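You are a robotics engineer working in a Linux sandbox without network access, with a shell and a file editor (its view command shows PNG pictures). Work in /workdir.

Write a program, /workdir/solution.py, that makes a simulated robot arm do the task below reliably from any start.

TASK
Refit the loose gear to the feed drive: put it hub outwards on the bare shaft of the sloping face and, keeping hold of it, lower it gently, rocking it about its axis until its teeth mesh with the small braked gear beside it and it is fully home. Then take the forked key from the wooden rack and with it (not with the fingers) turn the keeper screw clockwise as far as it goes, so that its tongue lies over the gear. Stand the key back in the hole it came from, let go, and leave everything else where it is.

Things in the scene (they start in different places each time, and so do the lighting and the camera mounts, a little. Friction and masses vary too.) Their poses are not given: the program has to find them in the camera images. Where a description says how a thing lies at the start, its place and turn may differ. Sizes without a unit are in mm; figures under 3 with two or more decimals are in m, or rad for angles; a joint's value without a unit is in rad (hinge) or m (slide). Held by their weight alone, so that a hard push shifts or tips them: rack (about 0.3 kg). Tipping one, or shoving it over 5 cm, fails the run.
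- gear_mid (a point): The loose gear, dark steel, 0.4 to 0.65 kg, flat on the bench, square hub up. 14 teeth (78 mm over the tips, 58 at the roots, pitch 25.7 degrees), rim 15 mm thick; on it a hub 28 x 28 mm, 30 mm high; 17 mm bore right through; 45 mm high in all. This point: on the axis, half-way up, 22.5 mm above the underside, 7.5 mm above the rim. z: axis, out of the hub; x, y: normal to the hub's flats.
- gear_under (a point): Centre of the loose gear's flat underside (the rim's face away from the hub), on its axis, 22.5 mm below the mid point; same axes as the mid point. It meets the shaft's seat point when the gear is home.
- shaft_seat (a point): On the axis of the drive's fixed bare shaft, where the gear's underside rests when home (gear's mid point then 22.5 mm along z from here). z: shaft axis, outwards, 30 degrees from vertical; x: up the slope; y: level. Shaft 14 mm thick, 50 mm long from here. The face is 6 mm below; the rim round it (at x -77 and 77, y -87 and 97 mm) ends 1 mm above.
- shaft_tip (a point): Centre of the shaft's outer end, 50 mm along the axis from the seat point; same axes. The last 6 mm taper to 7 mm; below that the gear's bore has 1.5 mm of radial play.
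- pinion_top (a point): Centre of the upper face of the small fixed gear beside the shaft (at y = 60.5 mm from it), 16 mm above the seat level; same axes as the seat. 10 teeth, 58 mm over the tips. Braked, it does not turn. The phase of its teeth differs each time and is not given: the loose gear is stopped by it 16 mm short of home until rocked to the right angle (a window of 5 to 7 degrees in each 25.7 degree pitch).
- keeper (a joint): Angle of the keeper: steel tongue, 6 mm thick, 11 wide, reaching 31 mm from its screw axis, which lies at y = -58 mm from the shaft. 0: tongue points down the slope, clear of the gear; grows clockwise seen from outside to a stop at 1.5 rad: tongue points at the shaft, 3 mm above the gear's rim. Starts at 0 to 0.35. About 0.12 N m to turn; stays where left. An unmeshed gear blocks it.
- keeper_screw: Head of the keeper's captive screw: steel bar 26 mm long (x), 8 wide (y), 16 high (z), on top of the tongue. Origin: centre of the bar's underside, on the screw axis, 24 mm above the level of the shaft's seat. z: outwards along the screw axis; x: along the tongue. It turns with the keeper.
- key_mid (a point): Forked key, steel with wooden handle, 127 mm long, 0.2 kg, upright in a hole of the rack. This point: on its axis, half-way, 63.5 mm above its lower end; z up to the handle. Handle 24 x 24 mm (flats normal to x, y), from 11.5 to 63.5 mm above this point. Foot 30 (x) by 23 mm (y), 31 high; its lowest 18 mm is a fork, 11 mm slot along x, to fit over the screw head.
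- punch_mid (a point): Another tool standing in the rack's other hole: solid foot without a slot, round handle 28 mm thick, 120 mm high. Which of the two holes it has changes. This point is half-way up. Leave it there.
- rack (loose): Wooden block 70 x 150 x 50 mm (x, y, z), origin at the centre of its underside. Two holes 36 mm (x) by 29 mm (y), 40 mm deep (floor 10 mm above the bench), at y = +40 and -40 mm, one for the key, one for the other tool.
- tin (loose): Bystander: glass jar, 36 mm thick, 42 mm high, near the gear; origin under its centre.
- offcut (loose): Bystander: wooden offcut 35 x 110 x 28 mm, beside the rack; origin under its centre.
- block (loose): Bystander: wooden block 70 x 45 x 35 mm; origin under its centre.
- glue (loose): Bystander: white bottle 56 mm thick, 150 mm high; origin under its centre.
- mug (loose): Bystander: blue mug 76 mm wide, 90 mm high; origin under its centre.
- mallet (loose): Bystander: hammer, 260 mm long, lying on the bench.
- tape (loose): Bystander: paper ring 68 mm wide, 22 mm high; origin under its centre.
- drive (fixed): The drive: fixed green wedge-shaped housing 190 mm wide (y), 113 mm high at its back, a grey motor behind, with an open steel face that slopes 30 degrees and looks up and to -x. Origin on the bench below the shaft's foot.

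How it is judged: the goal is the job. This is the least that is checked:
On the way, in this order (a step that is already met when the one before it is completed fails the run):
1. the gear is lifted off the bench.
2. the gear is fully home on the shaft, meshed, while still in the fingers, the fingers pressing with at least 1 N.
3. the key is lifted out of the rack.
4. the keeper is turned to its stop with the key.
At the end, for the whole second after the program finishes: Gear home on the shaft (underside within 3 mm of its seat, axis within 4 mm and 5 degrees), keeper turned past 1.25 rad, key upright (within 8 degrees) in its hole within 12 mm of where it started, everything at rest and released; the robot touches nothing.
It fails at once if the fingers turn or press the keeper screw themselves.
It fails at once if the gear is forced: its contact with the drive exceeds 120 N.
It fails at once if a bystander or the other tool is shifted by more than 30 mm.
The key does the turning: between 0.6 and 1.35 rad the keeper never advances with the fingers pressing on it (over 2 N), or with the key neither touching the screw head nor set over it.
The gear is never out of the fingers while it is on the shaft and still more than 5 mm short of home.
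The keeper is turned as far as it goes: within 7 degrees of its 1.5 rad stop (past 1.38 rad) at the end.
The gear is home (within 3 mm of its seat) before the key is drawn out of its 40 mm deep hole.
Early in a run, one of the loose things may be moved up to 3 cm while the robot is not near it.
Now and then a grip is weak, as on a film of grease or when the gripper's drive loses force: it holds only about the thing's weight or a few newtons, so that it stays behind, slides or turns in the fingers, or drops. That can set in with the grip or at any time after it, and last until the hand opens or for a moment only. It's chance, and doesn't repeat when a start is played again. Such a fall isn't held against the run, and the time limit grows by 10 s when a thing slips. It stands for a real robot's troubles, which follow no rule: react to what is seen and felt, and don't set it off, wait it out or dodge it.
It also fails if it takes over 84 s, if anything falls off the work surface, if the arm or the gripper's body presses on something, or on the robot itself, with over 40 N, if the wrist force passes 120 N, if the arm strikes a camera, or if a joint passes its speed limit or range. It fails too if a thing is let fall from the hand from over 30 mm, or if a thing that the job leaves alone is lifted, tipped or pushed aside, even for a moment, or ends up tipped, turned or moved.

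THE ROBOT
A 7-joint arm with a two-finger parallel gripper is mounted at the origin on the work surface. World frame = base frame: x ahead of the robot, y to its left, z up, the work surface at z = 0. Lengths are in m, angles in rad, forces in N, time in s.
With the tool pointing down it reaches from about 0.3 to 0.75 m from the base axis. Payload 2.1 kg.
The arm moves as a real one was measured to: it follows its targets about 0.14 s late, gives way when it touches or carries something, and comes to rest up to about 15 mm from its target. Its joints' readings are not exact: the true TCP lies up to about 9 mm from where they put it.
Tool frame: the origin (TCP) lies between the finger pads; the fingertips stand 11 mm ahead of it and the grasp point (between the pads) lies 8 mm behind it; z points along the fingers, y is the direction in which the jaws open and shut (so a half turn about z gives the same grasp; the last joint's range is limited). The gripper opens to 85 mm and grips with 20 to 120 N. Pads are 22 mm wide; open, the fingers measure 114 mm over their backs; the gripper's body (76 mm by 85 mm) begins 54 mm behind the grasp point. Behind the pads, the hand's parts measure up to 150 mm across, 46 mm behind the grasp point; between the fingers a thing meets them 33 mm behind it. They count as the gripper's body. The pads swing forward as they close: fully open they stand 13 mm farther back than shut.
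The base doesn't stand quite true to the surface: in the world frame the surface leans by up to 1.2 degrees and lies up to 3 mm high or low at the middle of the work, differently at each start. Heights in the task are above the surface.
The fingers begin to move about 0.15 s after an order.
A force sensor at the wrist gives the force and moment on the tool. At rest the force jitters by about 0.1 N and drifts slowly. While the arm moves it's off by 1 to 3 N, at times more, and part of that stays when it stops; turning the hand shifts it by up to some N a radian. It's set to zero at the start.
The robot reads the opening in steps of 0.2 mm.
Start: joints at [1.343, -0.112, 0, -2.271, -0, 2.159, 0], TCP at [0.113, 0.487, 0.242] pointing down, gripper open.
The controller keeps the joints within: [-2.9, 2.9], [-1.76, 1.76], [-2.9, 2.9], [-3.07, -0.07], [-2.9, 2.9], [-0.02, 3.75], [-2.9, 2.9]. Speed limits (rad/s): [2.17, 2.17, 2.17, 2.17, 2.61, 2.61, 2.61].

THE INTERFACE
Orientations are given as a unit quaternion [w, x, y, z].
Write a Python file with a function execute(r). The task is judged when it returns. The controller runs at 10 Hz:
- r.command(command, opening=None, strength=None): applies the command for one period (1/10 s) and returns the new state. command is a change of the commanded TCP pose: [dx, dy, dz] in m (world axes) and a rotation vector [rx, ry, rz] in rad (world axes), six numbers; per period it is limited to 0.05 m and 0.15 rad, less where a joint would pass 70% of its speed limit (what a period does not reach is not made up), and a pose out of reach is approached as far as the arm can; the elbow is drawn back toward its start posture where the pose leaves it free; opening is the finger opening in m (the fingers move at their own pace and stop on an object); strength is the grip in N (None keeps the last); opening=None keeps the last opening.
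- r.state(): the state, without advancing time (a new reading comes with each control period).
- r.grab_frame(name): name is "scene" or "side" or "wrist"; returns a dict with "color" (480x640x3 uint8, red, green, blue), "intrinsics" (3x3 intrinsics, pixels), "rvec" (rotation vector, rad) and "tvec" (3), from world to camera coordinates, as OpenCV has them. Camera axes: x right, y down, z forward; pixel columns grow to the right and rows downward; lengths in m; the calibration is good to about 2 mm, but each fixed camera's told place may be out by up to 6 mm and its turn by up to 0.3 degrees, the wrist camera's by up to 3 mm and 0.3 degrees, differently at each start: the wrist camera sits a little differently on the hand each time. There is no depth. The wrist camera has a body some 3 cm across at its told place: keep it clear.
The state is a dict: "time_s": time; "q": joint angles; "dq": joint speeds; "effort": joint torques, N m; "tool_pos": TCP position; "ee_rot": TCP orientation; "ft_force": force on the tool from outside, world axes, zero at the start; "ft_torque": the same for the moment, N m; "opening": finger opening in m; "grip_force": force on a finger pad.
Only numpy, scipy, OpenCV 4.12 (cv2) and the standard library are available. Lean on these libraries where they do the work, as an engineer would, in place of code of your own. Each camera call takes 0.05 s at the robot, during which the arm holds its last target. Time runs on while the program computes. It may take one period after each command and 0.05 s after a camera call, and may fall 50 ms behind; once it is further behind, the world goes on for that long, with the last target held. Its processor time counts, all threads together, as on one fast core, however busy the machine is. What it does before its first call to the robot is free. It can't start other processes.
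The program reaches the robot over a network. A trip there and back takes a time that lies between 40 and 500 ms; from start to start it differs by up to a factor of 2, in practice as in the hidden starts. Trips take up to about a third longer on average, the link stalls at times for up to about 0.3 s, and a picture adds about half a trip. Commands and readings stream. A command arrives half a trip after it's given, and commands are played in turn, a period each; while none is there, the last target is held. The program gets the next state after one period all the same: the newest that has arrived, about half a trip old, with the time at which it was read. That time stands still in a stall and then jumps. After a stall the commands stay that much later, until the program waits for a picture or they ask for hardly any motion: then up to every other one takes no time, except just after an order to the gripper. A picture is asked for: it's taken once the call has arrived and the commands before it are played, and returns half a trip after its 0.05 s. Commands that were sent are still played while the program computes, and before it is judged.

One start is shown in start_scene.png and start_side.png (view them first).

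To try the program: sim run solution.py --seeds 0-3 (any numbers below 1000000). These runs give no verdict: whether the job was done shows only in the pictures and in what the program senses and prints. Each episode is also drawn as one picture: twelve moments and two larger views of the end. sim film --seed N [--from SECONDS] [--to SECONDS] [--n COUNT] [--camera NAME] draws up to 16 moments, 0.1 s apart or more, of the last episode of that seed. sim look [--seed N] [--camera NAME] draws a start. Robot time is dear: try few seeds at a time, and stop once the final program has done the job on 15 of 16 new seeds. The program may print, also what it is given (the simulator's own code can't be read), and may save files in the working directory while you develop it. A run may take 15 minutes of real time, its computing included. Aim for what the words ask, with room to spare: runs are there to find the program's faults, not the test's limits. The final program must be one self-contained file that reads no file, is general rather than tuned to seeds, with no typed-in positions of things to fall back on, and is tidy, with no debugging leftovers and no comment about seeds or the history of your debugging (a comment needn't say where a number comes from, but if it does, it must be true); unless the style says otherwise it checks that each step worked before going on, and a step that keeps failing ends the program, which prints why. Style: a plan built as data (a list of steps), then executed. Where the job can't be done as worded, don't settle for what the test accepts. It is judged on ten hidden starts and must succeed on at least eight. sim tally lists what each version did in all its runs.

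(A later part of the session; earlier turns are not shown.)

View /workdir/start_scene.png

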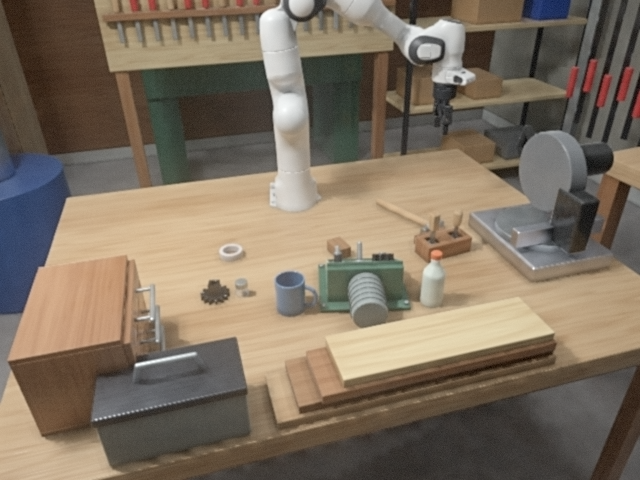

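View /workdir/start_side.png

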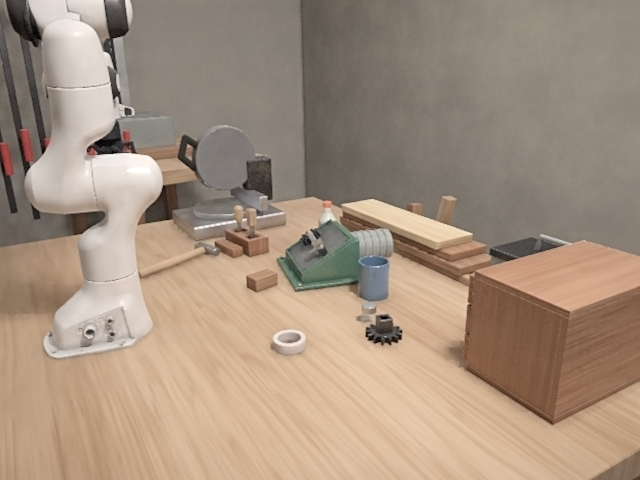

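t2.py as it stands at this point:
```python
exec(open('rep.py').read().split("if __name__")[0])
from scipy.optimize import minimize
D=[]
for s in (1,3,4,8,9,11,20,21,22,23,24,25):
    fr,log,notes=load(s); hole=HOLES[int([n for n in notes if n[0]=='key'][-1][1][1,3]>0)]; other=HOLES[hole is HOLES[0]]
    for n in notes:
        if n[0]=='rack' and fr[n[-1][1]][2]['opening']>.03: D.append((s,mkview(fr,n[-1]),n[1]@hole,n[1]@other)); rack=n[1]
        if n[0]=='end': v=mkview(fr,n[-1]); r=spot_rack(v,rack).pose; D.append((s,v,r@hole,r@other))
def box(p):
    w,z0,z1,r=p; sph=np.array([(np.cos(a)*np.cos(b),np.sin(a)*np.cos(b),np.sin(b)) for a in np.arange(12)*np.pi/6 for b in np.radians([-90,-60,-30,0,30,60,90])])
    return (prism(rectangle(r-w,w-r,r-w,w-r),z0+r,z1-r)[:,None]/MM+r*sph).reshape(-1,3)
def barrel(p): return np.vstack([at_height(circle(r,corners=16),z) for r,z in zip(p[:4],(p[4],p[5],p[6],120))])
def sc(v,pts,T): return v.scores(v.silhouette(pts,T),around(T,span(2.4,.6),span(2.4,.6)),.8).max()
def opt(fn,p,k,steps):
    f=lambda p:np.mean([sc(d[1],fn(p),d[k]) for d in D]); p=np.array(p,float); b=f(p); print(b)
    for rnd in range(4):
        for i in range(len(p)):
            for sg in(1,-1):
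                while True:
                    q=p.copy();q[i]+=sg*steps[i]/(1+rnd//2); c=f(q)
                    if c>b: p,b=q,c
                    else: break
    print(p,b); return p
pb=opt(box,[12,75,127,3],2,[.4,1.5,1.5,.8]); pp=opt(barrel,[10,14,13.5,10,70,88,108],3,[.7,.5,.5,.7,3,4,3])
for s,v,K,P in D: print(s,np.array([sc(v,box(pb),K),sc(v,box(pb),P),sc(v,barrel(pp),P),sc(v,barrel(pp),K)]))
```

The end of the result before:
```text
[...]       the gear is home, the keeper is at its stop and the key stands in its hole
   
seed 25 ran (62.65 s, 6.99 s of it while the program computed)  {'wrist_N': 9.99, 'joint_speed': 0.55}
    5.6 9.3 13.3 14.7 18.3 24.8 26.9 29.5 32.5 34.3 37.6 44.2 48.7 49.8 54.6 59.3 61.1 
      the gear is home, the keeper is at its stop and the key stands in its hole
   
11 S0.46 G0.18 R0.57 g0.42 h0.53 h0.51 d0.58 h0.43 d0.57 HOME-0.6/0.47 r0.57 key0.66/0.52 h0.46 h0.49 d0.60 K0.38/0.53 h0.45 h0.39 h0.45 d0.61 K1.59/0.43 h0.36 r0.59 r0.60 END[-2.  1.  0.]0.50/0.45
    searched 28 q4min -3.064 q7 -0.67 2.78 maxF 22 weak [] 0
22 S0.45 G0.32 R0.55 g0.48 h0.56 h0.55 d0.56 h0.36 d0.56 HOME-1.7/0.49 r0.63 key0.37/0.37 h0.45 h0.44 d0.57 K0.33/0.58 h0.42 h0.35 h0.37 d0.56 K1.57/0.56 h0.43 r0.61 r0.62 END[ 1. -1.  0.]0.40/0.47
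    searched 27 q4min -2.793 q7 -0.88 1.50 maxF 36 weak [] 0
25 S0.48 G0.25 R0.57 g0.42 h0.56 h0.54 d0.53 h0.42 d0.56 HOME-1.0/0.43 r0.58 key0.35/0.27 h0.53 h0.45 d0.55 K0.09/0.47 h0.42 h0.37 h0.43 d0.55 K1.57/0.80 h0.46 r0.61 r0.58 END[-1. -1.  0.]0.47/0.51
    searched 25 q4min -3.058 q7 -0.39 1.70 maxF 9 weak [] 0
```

```bash
cd /workdir; python3 rep.py 22 full | awk '($2>22.5 && $2<25) || ($2>36 && $2<47)' | cut -c1-150;  python3 rep.py 25 full | awk '$2>37 && $2<45' | cut -c1-150; sed -i 's/for s in (8,11,20,22,23,25)/for s in (11,22)/' t2.py; python3 - <<'E'
exec(open('rep.py').read().split("if __name__")[0])
for s in (11,22):
    fr,log,notes=load(s); print('seed',s)
    for c,k,st in log:
        if np.linalg.norm(st['ft_force'])>14: print('  %.1f'%st['time_s'],st['tool_pos']*1e3,fmt(st),np.round(st['ft_torque'],1))
E
```

```text
lower 22.508 [0.4 2.0 10.1 1.0 -0.5 -1.1] 0.001 0 0.382 F[-0.2  0.3 -5.9] q[ 1.6  -0.19 -1.77 -2.71  0.52  3.25 -0.75] o26.3 g101
lower 22.608 [-0.1 2.2 8.6 1.1 -0.4 -0.3] -0.000 0 0.873 F[-0.6  0.6 -5.6] q[ 1.63 -0.19 -1.8  -2.71  0.5   3.25 -0.75] o26.3 g101
lower 22.708 [0.0 2.2 6.9 1.0 -0.4 0.4] -0.001 0 0.032 F[ 0.3  0.4 -6. ] q[ 1.65 -0.2  -1.83 -2.71  0.48  3.26 -0.75] o26.3 g101
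lower 22.817 [0.3 2.1 5.3 0.9 -0.4 0.7] -0.002 0 0.683 F[-0.3  0.4 -5.6] q[ 1.67 -0.2  -1.85 -2.71  0.47  3.27 -0.75] o26.3 g101
lower 22.842 [0.4 2.1 4.9 0.9 -0.4 0.7] -0.003 0 0.714 F[-0.4  0.2 -5.7] q[ 1.67 -0.2  -1.85 -2.71  0.47  3.27 -0.75] o26.3 g101
lower 22.842 [0.4 2.1 4.9 0.9 -0.4 0.7] -0.004 0 0.714 F[-0.4  0.2 -5.7] q[ 1.67 -0.2  -1.85 -2.71  0.47  3.27 -0.75] o26.3 g101
lower 23.108 [0.4 2.2 2.0 0.7 -0.3 1.0] -0.005 0 0.116 F[ 0.   0.7 -6.1] q[ 1.71 -0.21 -1.9  -2.7   0.45  3.27 -0.75] o26.3 g101
lower 23.217 [0.4 2.2 1.0 0.8 -0.3 1.0] -0.006 0 0.384 F[-0.4  0.5 -6. ] q[ 1.73 -0.22 -1.91 -2.7   0.45  3.28 -0.75] o26.3 g101
lower 23.317 [0.3 2.2 0.1 0.8 -0.3 1.0] -0.007 0 0.533 F[-0.3  0.7 -5.8] q[ 1.74 -0.22 -1.93 -2.7   0.45  3.28 -0.75] o26.3 g101
lower 23.408 [0.3 2.2 -0.8 0.8 -0.3 1.0] -0.008 0 0.377 F[-0.4  0.6 -6. ] q[ 1.76 -0.22 -1.94 -2.7   0.45  3.28 -0.75] o26.3 g101
lower 38.550 [-1.4 0.2 25.3 -0.0 0.1 -0.2] 0.024 0 0.000 F[-0.2 -0.2 -1.5] q[-0.16 -0.31 -0.21 -2.74  0.65  2.86 -0.73] o22.8 g98
lower 38.650 [-1.4 0.0 25.3 -0.1 0.1 -0.2] 0.022 0 -0.109 F[-0.2  0.  -1.6] q[-0.16 -0.31 -0.21 -2.74  0.65  2.86 -0.73] o22.8 g98
lower 38.758 [-1.4 -0.3 25.1 -0.1 0.1 -0.1] 0.021 0 0.037 F[-0.6 -0.2 -1.7] q[-0.16 -0.31 -0.21 -2.74  0.65  2.86 -0.73] o22.8 g98
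lower 38.850 [-1.3 -1.0 24.9 -0.2 0.1 -0.1] 0.019 0 0.016 F[-0.3  0.1 -1.5] q[-0.15 -0.31 -0.21 -2.74  0.65  2.86 -0.73] o22.8 g98
lower 38.958 [-1.4 -1.9 24.3 -0.2 0.1 -0.1] 0.018 0 -0.018 F[-0.  -0.1 -1.4] q[-0.14 -0.31 -0.22 -2.74  0.65  2.86 -0.73] o22.8 g98
lower 39.058 [-1.9 -1.8 23.3 -0.1 0.2 0.0] 0.016 0 -0.272 F[ 0.1  0.1 -1.6] q[-0.14 -0.31 -0.22 -2.74  0.65  2.87 -0.73] o22.8 g98
lower 39.150 [-1.6 -1.7 21.8 0.0 0.1 0.1] 0.015 0 -0.438 F[ 0.1  0.3 -1.8] q[-0.13 -0.31 -0.23 -2.74  0.65  2.88 -0.73] o22.8 g98
lower 39.250 [-0.8 -1.7 20.0 0.1 0.1 0.2] 0.013 0 -0.558 F[ 0.2 -0.5 -1.9] q[-0.12 -0.3  -0.23 -2.74  0.65  2.88 -0.73] o22.8 g98
lower 39.358 [0.2 -1.8 18.0 0.1 0.0 0.2] 0.012 0 -0.514 F[ 0.4  0.4 -1.7] q[-0.11 -0.29 -0.24 -2.74  0.66  2.89 -0.74] o22.8 g98
lower 39.450 [1.0 -2.0 16.4 0.0 0.0 0.2] 0.010 0 -0.436 F[-0.4 -0.1 -2.1] q[-0.11 -0.29 -0.24 -2.74  0.67  2.89 -0.74] o22.8 g98
lower 39.558 [-0.0 -2.0 15.9 -0.0 0.2 0.1] 0.009 0 3.250 F[-2.5  0.4  1. ] q[-0.1  -0.29 -0.25 -2.74  0.68  2.9  -0.75] o22.8 g99
lower 39.908 [-0.8 -1.9 15.9 -0.1 0.3 0.1] 0.013 1 4.742 F[-0.4  0.1 -1.4] q[-0.09 -0.29 -0.26 -2.74  0.68  2.9  -0.76] o22.8 g98
lower 40.167 [-0.0 -0.1 15.7 -0.0 0.0 1.1] 0.012 2 0.010 F[-0.1  0.2 -1.4] q[-0.1  -0.29 -0.25 -2.74  0.67  2.89 -0.75] o22.8 g98
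lower 40.267 [-0.0 -0.0 15.7 -0.0 0.0 0.8] 0.012 3 -0.245 F[ 0.   0.1 -1.6] q[-0.1  -0.29 -0.25 -2.74  0.67  2.89 -0.74] o22.8 g98
lower 40.267 [-0.0 -0.0 15.7 -0.0 0.0 0.8] 0.012 4 -0.245 F[ 0.   0.1 -1.6] q[-0.1  -0.29 -0.25 -2.74  0.67  2.89 -0.74] o22.8 g98
lower 40.467 [0.1 1.1 15.9 -0.0 0.0 0.5] 0.011 5 -0.502 F[ 0.2 -0.1 -1.8] q[-0.1  -0.29 -0.26 -2.74  0.67  2.89 -0.74] o22.8 g98
lower 40.558 [0.2 2.2 16.0 0.0 0.0 0.4] 0.011 6 -0.202 F[ 0.3  0.3 -1.4] q[-0.1  -0.29 -0.26 -2.74  0.67  2.89 -0.74] o22.8 g98
lower 40.667 [0.4 3.4 16.2 0.0 0.1 0.6] 0.011 7 -0.468 F[-0.1 -0.2 -2. ] q[-0.1  -0.29 -0.27 -2.74  0.67  2.89 -0.74] o22.8 g98
lower 40.775 [0.5 3.3 16.0 -0.0 0.1 0.8] 0.010 8 -0.564 F[-0.  -0.5 -2.1] q[-0.09 -0.29 -0.27 -2.74  0.67  2.89 -0.75] o22.8 g98
lower 40.875 [0.5 2.0 15.8 -0.1 0.0 1.0] 0.010 9 -0.401 F[ 0.1  0.1 -1.8] q[-0.09 -0.29 -0.27 -2.74  0.67  2.89 -0.75] o22.8 g98
lower 40.967 [0.4 0.8 15.5 -0.2 0.0 1.1] 0.009 10 -0.300 F[ 0.2  0.6 -1.6] q[-0.09 -0.29 -0.27 -2.74  0.67  2.89 -0.75] o22.8 g98
lower 41.067 [0.4 0.1 15.4 -0.2 0.0 0.9] 0.009 11 -0.508 F[-0.2  0.2 -2.1] q[-0.09 -0.29 -0.27 -2.74  0.67  2.89 -0.75] o22.8 g98
lower 41.175 [0.2 -0.6 15.3 -0.2 0.0 0.4] 0.009 12 -0.246 F[ 0.1  0.  -1.6] q[-0.09 -0.29 -0.27 -2.74  0.67  2.89 -0.74] o22.8 g98
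lower 41.258 [0.1 -1.0 15.2 -0.2 0.0 -0.1] 0.008 13 0.382 F[-0.2  0.1 -1. ] q[-0.09 -0.29 -0.27 -2.74  0.67  2.89 -0.73] o22.8 g98
lower 41.375 [1.0 -0.7 14.2 -0.2 -0.1 -1.0] 0.008 14 0.028 F[-0.8  0.2 -1.8] q[-0.09 -0.28 -0.27 -2.74  0.67  2.89 -0.72] o22.8 g98
lower 41.475 [2.4 -0.1 12.8 -0.3 -0.2 -1.8] 0.007 14 -0.543 F[-0.3  1.  -2.1] q[-0.09 -0.28 -0.27 -2.74  0.68  2.89 -0.71] o22.8 g98
lower 41.575 [2.4 0.9 11.6 -0.3 -0.2 -2.5] 0.005 14 0.323 F[ 0.   2.9 -0.8] q[-0.09 -0.27 -0.27 -2.73  0.69  2.89 -0.71] o22.8 g98
lower 41.667 [1.9 0.8 10.8 -0.3 -0.2 -2.8] 0.004 14 0.189 F[ 0.3  2.5 -0.9] q[-0.08 -0.27 -0.27 -2.73  0.7   2.89 -0.71] o22.8 g98
lower 41.767 [1.8 0.2 10.2 -0.4 -0.2 -2.8] 0.003 14 -0.394 F[ 0.3 -0.5 -1.7] q[-0.08 -0.27 -0.27 -2.73  0.7   2.9  -0.71] o22.8 g98
lower 41.867 [1.0 -0.6 9.7 -0.2 -0.0 -2.2] 0.002 14 0.110 F[-0.1 -0.1 -1.3] q[-0.07 -0.27 -0.27 -2.73  0.7   2.91 -0.72] o22.8 g98
lower 41.975 [0.8 -0.6 8.1 -0.0 0.1 -1.9] 0.001 14 -0.243 F[ 0.  -0.4 -1.7] q[-0.06 -0.26 -0.28 -2.73  0.71  2.92 -0.73] o22.8 g98
lower 42.067 [2.0 -0.7 6.2 0.0 0.1 -1.7] -0.000 14 -0.338 F[-0.1  0.  -1.8] q[-0.05 -0.26 -0.28 -2.73  0.72  2.92 -0.74] o22.8 g98
lower 42.142 [3.0 -0.7 4.7 0.0 0.0 -1.7] -0.001 14 -0.148 F[-0.5  0.  -1.8] q[-0.05 -0.25 -0.29 -2.73  0.73  2.92 -0.74] o22.8 g98
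lower 42.267 [3.6 -0.8 2.9 0.0 -0.0 -1.7] -0.002 14 -0.408 F[-0.1 -0.4 -1.9] q[-0.04 -0.25 -0.29 -2.73  0.74  2.93 -0.75] o22.8 g98
lower 42.375 [3.3 -0.8 1.8 0.0 -0.0 -1.7] -0.003 14 -0.004 F[-0.1 -0.6 -1.4] q[-0.04 -0.24 -0.29 -2.73  0.74  2.93 -0.76] o22.8 g98
lower 42.467 [3.0 -0.7 1.0 0.0 0.0 -1.7] -0.004 14 -0.135 F[-0.1 -0.4 -1.6] q[-0.03 -0.24 -0.3  -2.73  0.75  2.93 -0.76] o22.8 g98
lower 42.567 [2.8 -0.7 0.0 0.0 0.0 -1.7] -0.005 14 -0.184 F[-0.2 -0.3 -1.7] q[-0.03 -0.23 -0.3  -2.73  0.76  2.93 -0.77] o22.8 g98
lower 42.675 [2.3 -0.7 -0.7 0.0 0.1 -1.7] -0.006 14 3.582 F[-2.5 -0.3  1.3] q[-0.03 -0.23 -0.3  -2.72  0.77  2.94 -0.77] o22.8 g99
turn 43.675 [0.4 -0.8 -0.0 0.1 -0.2 -0.6] 0 0.009 F[ 0.4 -0.1 -1.3] q[-0.03 -0.23 -0.3  -2.72  0.74  2.93 -0.77] o22.8 g98
turn 43.767 [-0.6 -0.9 1.0 0.1 -0.1 -0.5] 0 0.014 F[-0.3  0.  -1.6] q[-0.03 -0.24 -0.3  -2.72  0.74  2.93 -0.77] o22.8 g98
turn 43.875 [-1.1 -0.8 1.6 0.1 0.0 -1.2] 0 0.004 F[-0.1 -0.2 -1.4] q[-0.03 -0.24 -0.3  -2.72  0.74  2.93 -0.76] o22.8 g98
turn 43.975 [-1.0 -0.3 1.7 0.1 0.0 -3.0] 0 -0.004 F[ 0.1  0.1 -2.3] q[-0.03 -0.24 -0.3  -2.72  0.74  2.93 -0.73] o22.8 g98
turn 44.083 [-0.5 0.1 1.7 0.0 -0.0 -5.8] 0 0.126 F[ 1.5  0.4 -2.1] q[-0.04 -0.24 -0.3  -2.72  0.74  2.93 -0.68] o22.8 g98
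turn 44.175 [-0.5 0.1 1.8 0.0 -0.0 -8.8] 0 0.147 F[ 1.6 -0.1 -3.9] q[-0.04 -0.24 -0.29 -2.72  0.74  2.93 -0.63] o22.8 g98
turn 44.275 [-0.3 0.2 2.0 0.0 -0.1 -12.8] 0 0.117 F[ 1.8 -0.2 -2.9] q[-0.05 -0.24 -0.28 -2.72  0.74  2.93 -0.56] o22.8 g98
turn 44.383 [-0.1 0.2 2.3 0.0 -0.1 -18.1] 0 0.122 F[ 2.3 -1.  -3.4] q[-0.07 -0.24 -0.26 -2.72  0.74  2.93 -0.47] o22.8 g98
turn 44.483 [0.0 0.2 2.5 -0.1 -0.2 -23.4] 0 0.147 F[ 1.2 -0.3 -2.9] q[-0.09 -0.24 -0.25 -2.72  0.74  2.92 -0.37] o22.8 g98
turn 44.583 [-0.0 0.2 2.4 -0.1 -0.3 -29.2] 0 0.139 F[ 0.4 -0.2 -1.5] q[-0.1  -0.24 -0.23 -2.72  0.75  2.91 -0.28] o22.8 g98
turn 44.683 [0.1 0.3 2.4 -0.2 -0.4 -35.2] 0 0.125 F[ 0.2 -0.8 -2. ] q[-0.12 -0.23 -0.21 -2.71  0.75  2.91 -0.18] o22.8 g98
turn 44.775 [0.1 0.3 2.4 -0.3 -0.5 -40.7] 0 0.113 F[ 0.9 -1.2 -1.6] q[-0.13 -0.23 -0.2  -2.71  0.75  2.9  -0.08] o22.8 g98
turn 44.883 [0.2 0.3 2.4 -0.3 -0.5 -47.2] 0 0.101 F[-0.5 -0.6 -1.3] q[-0.15 -0.23 -0.18 -2.71  0.76  2.9   0.03] o22.8 g98
turn 44.975 [0.2 0.3 2.4 -0.3 -0.6 -51.4] 0 0.119 F[-0.1 -0.1 -0.8] q[-0.16 -0.23 -0.17 -2.71  0.76  2.89  0.1 ] o22.8 g98
turn 45.083 [0.3 0.3 2.4 -0.4 -0.7 -56.5] 0 0.116 F[ 0.   0.3 -1.9] q[-0.17 -0.23 -0.16 -2.71  0.77  2.89  0.18] o22.8 g98
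turn 45.183 [0.4 0.3 2.4 -0.4 -0.7 -61.4] 0 0.116 F[-0.4  0.2 -0.4] q[-0.18 -0.23 -0.15 -2.7   0.77  2.88  0.27] o22.8 g98
turn 45.275 [0.4 0.3 2.4 -0.5 -0.8 -65.6] 0 0.113 F[-0.6 -0.1 -1.9] q[-0.19 -0.23 -0.15 -2.7   0.77  2.88  0.34] o22.8 g98
turn 45.383 [0.5 0.3 2.4 -0.5 -0.8 -69.9] 0 0.101 F[-0.4 -0.4 -1. ] q[-0.2  -0.23 -0.14 -2.7   0.77  2.88  0.41] o22.8 g98
turn 45.475 [0.5 0.3 2.4 -0.5 -0.9 -72.9] 0 0.097 F[-0.2 -1.5 -1.7] q[-0.2  -0.23 -0.13 -2.7   0.78  2.88  0.46] o22.8 g98
turn 45.525 [0.5 0.3 2.4 -0.5 -0.9 -74.3] 0 0.109 F[-0.4 -0.6 -1.7] q[-0.21 -0.23 -0.13 -2.7   0.78  2.87  0.48] o22.8 g98
turn 45.525 [0.5 0.3 2.4 -0.5 -0.9 -74.3] 0 0.109 F[-0.4 -0.6 -1.7] q[-0.21 -0.23 -0.13 -2.7   0.78  2.87  0.48] o22.8 g98
turn 45.525 [0.5 0.3 2.4 -0.5 -0.9 -74.3] 0 0.109 F[-0.4 -0.6 -1.7] q[-0.21 -0.23 -0.13 -2.7   0.78  2.87  0.48] o22.8 g98
turn 45.875 [0.6 0.3 2.4 -0.6 -0.9 -77.9] 0 0.208 F[-0.6 -0.2 -1.4] q[-0.21 -0.23 -0.13 -2.7   0.78  2.87  0.55] o22.8 g98
turn 45.983 [0.6 0.3 2.4 -0.6 -0.9 -78.2] 0 0.299 F[-0.7 -0.2 -1.3] q[-0.21 -0.23 -0.13 -2.7   0.78  2.87  0.55] o22.8 g98
turn 46.075 [0.6 0.3 2.4 -0.6 -0.9 -78.6] 0 0.361 F[-1.  -0.4 -1.2] q[-0.21 -0.23 -0.13 -2.7   0.78  2.87  0.56] o22.8 g98
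turn 46.183 [0.6 0.3 2.4 -0.6 -0.9 -79.0] 0 0.481 F[-1.2 -0.1 -0.7] q[-0.21 -0.23 -0.13 -2.7   0.78  2.87  0.56] o22.8 g98
lower 39.442 [-0.3 0.1 25.7 -0.1 -0.0 -0.7] 0.024 0 0.000 F[-0.3  0.3 -1.4] q[ 0.01 -0.67 -0.31 -3.06 -0.48  2.9   0.37] o22.8 g98
lower 39.542 [-0.4 1.0 25.7 0.0 -0.0 -0.5] 0.023 0 -0.230 F[-0.3  0.4 -1.7] q[ 0.02 -0.67 -0.32 -3.06 -0.48  2.9   0.37] o22.8 g98
lower 39.642 [-0.4 1.1 25.7 0.0 -0.0 -0.5] 0.021 0 -0.129 F[-0.4  0.4 -1.7] q[ 0.02 -0.67 -0.32 -3.06 -0.48  2.9   0.37] o22.8 g98
lower 39.742 [-0.3 1.1 25.7 0.0 -0.0 -0.4] 0.020 0 -0.206 F[-0.4  0.2 -1.7] q[ 0.02 -0.67 -0.32 -3.06 -0.48  2.9   0.37] o22.8 g98
lower 39.842 [0.2 1.3 25.6 0.0 -0.1 -0.4] 0.018 0 -0.065 F[-0.6 -0.  -1.7] q[ 0.02 -0.67 -0.32 -3.06 -0.48  2.9   0.37] o22.8 g98
lower 39.942 [0.5 1.6 25.1 0.1 -0.2 -0.3] 0.017 0 0.062 F[-0.2  0.1 -1.3] q[ 0.02 -0.67 -0.32 -3.06 -0.48  2.91  0.37] o22.8 g98
lower 40.042 [0.4 1.9 23.9 0.2 -0.2 -0.3] 0.015 0 0.417 F[-0.7  0.2 -1.2] q[ 0.02 -0.66 -0.32 -3.06 -0.48  2.92  0.37] o22.8 g98
lower 40.142 [-0.0 2.3 22.3 0.2 -0.2 -0.2] 0.014 0 -0.090 F[-0.4  0.4 -1.6] q[ 0.02 -0.65 -0.32 -3.06 -0.48  2.92  0.37] o22.8 g98
lower 40.242 [-0.7 2.6 20.6 0.3 -0.1 -0.2] 0.012 0 -0.048 F[-0.8  0.3 -1.8] q[ 0.02 -0.64 -0.32 -3.06 -0.48  2.93  0.37] o22.8 g98
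lower 40.333 [-0.7 2.6 19.2 0.3 -0.1 -0.1] 0.011 0 -0.095 F[-0.6 -0.  -1.7] q[ 0.02 -0.64 -0.32 -3.05 -0.48  2.94  0.37] o22.8 g98
lower 40.442 [-0.0 2.3 17.6 0.2 -0.0 -0.0] 0.009 0 -0.364 F[-0.2  0.5 -1.8] q[ 0.02 -0.62 -0.32 -3.05 -0.48  2.94  0.37] o22.8 g98
lower 40.542 [1.1 1.9 16.3 0.2 -0.0 0.0] 0.008 0 -0.489 F[-0.5  0.1 -2.1] q[ 0.02 -0.61 -0.32 -3.05 -0.48  2.95  0.37] o22.8 g98
lower 40.642 [2.4 1.5 14.8 0.1 0.0 0.1] 0.006 0 -0.403 F[-0.1  0.3 -1.8] q[ 0.02 -0.6  -0.32 -3.04 -0.48  2.95  0.37] o22.8 g98
lower 40.733 [3.2 1.3 13.4 0.1 0.0 0.1] 0.005 0 4.096 F[-3.2  0.2  1.6] q[ 0.02 -0.59 -0.32 -3.04 -0.48  2.96  0.37] o22.8 g98
lower 40.842 [5.3 1.5 13.3 0.1 -0.2 0.2] 0.003 0 5.739 F[-4.2  0.8  2.9] q[ 0.02 -0.59 -0.32 -3.03 -0.49  2.97  0.37] o22.8 g99
lower 41.258 [6.1 1.8 13.3 0.2 -0.3 0.3] 0.011 1 7.612 F[-0.5  0.4 -0.8] q[ 0.01 -0.59 -0.32 -3.03 -0.5   2.97  0.37] o22.8 g98
lower 41.583 [1.1 -1.0 12.8 -0.1 0.2 0.2] 0.011 2 -0.324 F[-0.4  0.1 -1.9] q[ 0.01 -0.59 -0.32 -3.04 -0.5   2.96  0.37] o22.8 g98
lower 41.683 [0.9 -1.0 12.8 -0.1 0.2 0.4] 0.010 3 -0.439 F[-0.3  0.3 -2. ] q[ 0.01 -0.59 -0.32 -3.04 -0.5   2.96  0.37] o22.8 g98
lower 41.783 [0.8 -0.9 12.8 -0.2 0.2 0.7] 0.010 4 0.006 F[-0.7  0.4 -1.7] q[ 0.01 -0.59 -0.32 -3.04 -0.51  2.96  0.37] o22.8 g98
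lower 41.875 [0.7 -0.8 12.8 -0.2 0.1 0.9] 0.010 5 -0.277 F[-0.5  0.6 -1.9] q[ 0.01 -0.59 -0.32 -3.04 -0.51  2.96  0.37] o22.8 g98
lower 41.983 [0.7 -0.7 12.8 -0.2 0.1 1.1] 0.009 6 -0.221 F[-0.5  0.4 -1.8] q[ 0.01 -0.59 -0.32 -3.04 -0.52  2.96  0.37] o22.8 g98
lower 42.083 [0.7 -0.9 12.8 -0.3 0.1 1.3] 0.009 7 -0.547 F[-0.2  0.6 -2. ] q[ 0.01 -0.59 -0.33 -3.04 -0.52  2.96  0.37] o22.8 g98
lower 42.183 [0.7 -2.0 12.7 -0.3 0.1 1.2] 0.009 8 -0.401 F[-0.2  3.1 -2. ] q[ 0.01 -0.59 -0.33 -3.04 -0.52  2.96  0.37] o22.8 g98
lower 42.275 [1.2 -2.1 12.3 -0.1 -0.1 1.0] 0.008 9 -0.393 F[ 0.4  3.4 -1.7] q[ 0.01 -0.59 -0.34 -3.04 -0.52  2.97  0.37] o22.8 g98
lower 42.383 [1.4 -2.2 11.6 0.2 -0.3 0.8] 0.008 10 0.345 F[ 0.2  3.7 -1. ] q[ 0.01 -0.59 -0.34 -3.04 -0.52  2.98  0.37] o22.8 g98
lower 42.483 [1.4 -2.1 11.2 0.2 -0.3 0.7] 0.008 11 -0.072 F[ 0.4  2.2 -1.3] q[ 0.01 -0.59 -0.34 -3.04 -0.52  2.98  0.37] o22.8 g98
lower 42.583 [0.9 -2.1 10.7 0.2 -0.3 0.2] 0.006 11 0.109 F[-0.1  1.2 -1.2] q[ 0.01 -0.58 -0.34 -3.04 -0.52  2.98  0.38] o22.8 g98
lower 42.683 [0.0 -1.8 10.1 0.2 -0.2 -0.7] 0.005 11 -0.072 F[-0.5 -0.  -1.6] q[ 0.01 -0.58 -0.34 -3.04 -0.52  2.98  0.39] o22.8 g98
lower 42.783 [-0.9 -1.6 9.3 0.2 -0.0 -0.6] 0.003 11 -0.182 F[-0.7  0.1 -1.8] q[ 0.01 -0.58 -0.34 -3.04 -0.52  2.99  0.39] o22.8 g98
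lower 42.875 [-1.2 -1.5 8.5 0.2 0.0 0.1] 0.002 11 -0.192 F[-0.4  0.1 -1.7] q[ 0.01 -0.57 -0.34 -3.04 -0.53  2.99  0.38] o22.8 g98
lower 42.983 [-0.7 -1.5 7.3 0.2 0.0 0.2] 0.001 11 0.149 F[-1.   0.4 -1.7] q[ 0.01 -0.57 -0.34 -3.04 -0.53  2.99  0.38] o22.8 g98
lower 43.083 [-0.2 -1.7 5.9 0.2 0.0 0.3] 0.000 11 0.064 F[-0.6  0.2 -1.5] q[ 0.01 -0.56 -0.34 -3.04 -0.53  3.    0.38] o22.8 g98
lower 43.175 [0.2 -1.9 4.7 0.2 0.1 0.3] -0.001 11 -0.340 F[-0.2  0.5 -1.8] q[ 0.01 -0.55 -0.34 -3.04 -0.53  3.    0.38] o22.8 g98
lower 43.283 [0.9 -2.0 3.3 0.2 0.1 0.3] -0.002 11 -0.348 F[ 0.1  0.5 -1.6] q[ 0.01 -0.54 -0.34 -3.03 -0.53  3.01  0.38] o22.8 g98
lower 43.383 [1.2 -2.0 2.1 0.2 0.1 0.3] -0.003 11 -0.225 F[ 0.1  1.1 -1.5] q[ 0.01 -0.53 -0.34 -3.03 -0.53  3.02  0.38] o22.8 g98
lower 43.475 [1.4 -2.0 1.1 0.2 0.1 0.3] -0.004 11 -0.303 F[-0.   0.7 -1.7] q[ 0.01 -0.53 -0.34 -3.03 -0.53  3.02  0.38] o22.8 g98
lower 43.583 [1.5 -2.0 -0.0 0.2 0.1 0.4] -0.005 11 -0.117 F[-0.   0.4 -1.4] q[ 0.01 -0.52 -0.34 -3.03 -0.53  3.03  0.38] o22.8 g98
lower 43.667 [1.6 -2.0 -0.9 0.2 0.1 0.4] -0.006 11 -0.429 F[ 0.2 -0.1 -1.6] q[ 0.01 -0.52 -0.34 -3.03 -0.53  3.03  0.38] o22.8 g98
lower 43.783 [1.6 -2.0 -2.1 0.2 0.1 0.4] -0.007 11 -0.080 F[ 0.1  0.2 -1.3] q[ 0.01 -0.51 -0.34 -3.02 -0.53  3.03  0.38] o22.8 g98
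lower 43.883 [2.4 -1.9 -2.6 0.3 0.0 0.5] -0.008 11 3.772 F[-2.7  0.6  1.5] q[ 0.01 -0.5  -0.34 -3.02 -0.53  3.04  0.38] o22.8 g99
turn 44.783 [2.3 -2.2 -1.1 0.1 -0.1 1.0] 0 -0.011 F[ 0.6  1.9 -1.8] q[ 0.01 -0.51 -0.34 -3.03 -0.53  3.04  0.38] o22.8 g98
turn 44.867 [1.7 -2.2 0.1 0.1 -0.1 0.9] 0 -0.009 F[-0.4  1.  -1.7] q[ 0.01 -0.52 -0.34 -3.03 -0.53  3.03  0.38] o22.8 g98
turn 44.983 [1.3 -2.0 1.3 0.1 -0.1 -0.5] 0 0.004 F[-0.3 -0.4 -1.1] q[ 0.01 -0.53 -0.34 -3.03 -0.53  3.03  0.41] o22.8 g98
seed 11
  20.4 [446.82 115.01 108.13] F[-16.9  -1.9  13.3] q[-1.15 -0.3   1.58 -2.9   0.08  3.36  0.7 ] o26.3 g106 [-0.6  3.4 -0.6]
seed 22
  23.5 [ 505.89 -106.26  106.88] F[-21.    3.   16.8] q[ 1.77 -0.22 -1.95 -2.7   0.45  3.29 -0.75] o26.3 g104 [1.1 3.8 0.8]
  23.6 [ 505.9  -106.18  106.86] F[-26.2   4.1  23.8] q[ 1.77 -0.22 -1.95 -2.7   0.45  3.29 -0.75] o26.3 g106 [1.5 4.1 1. ]
```

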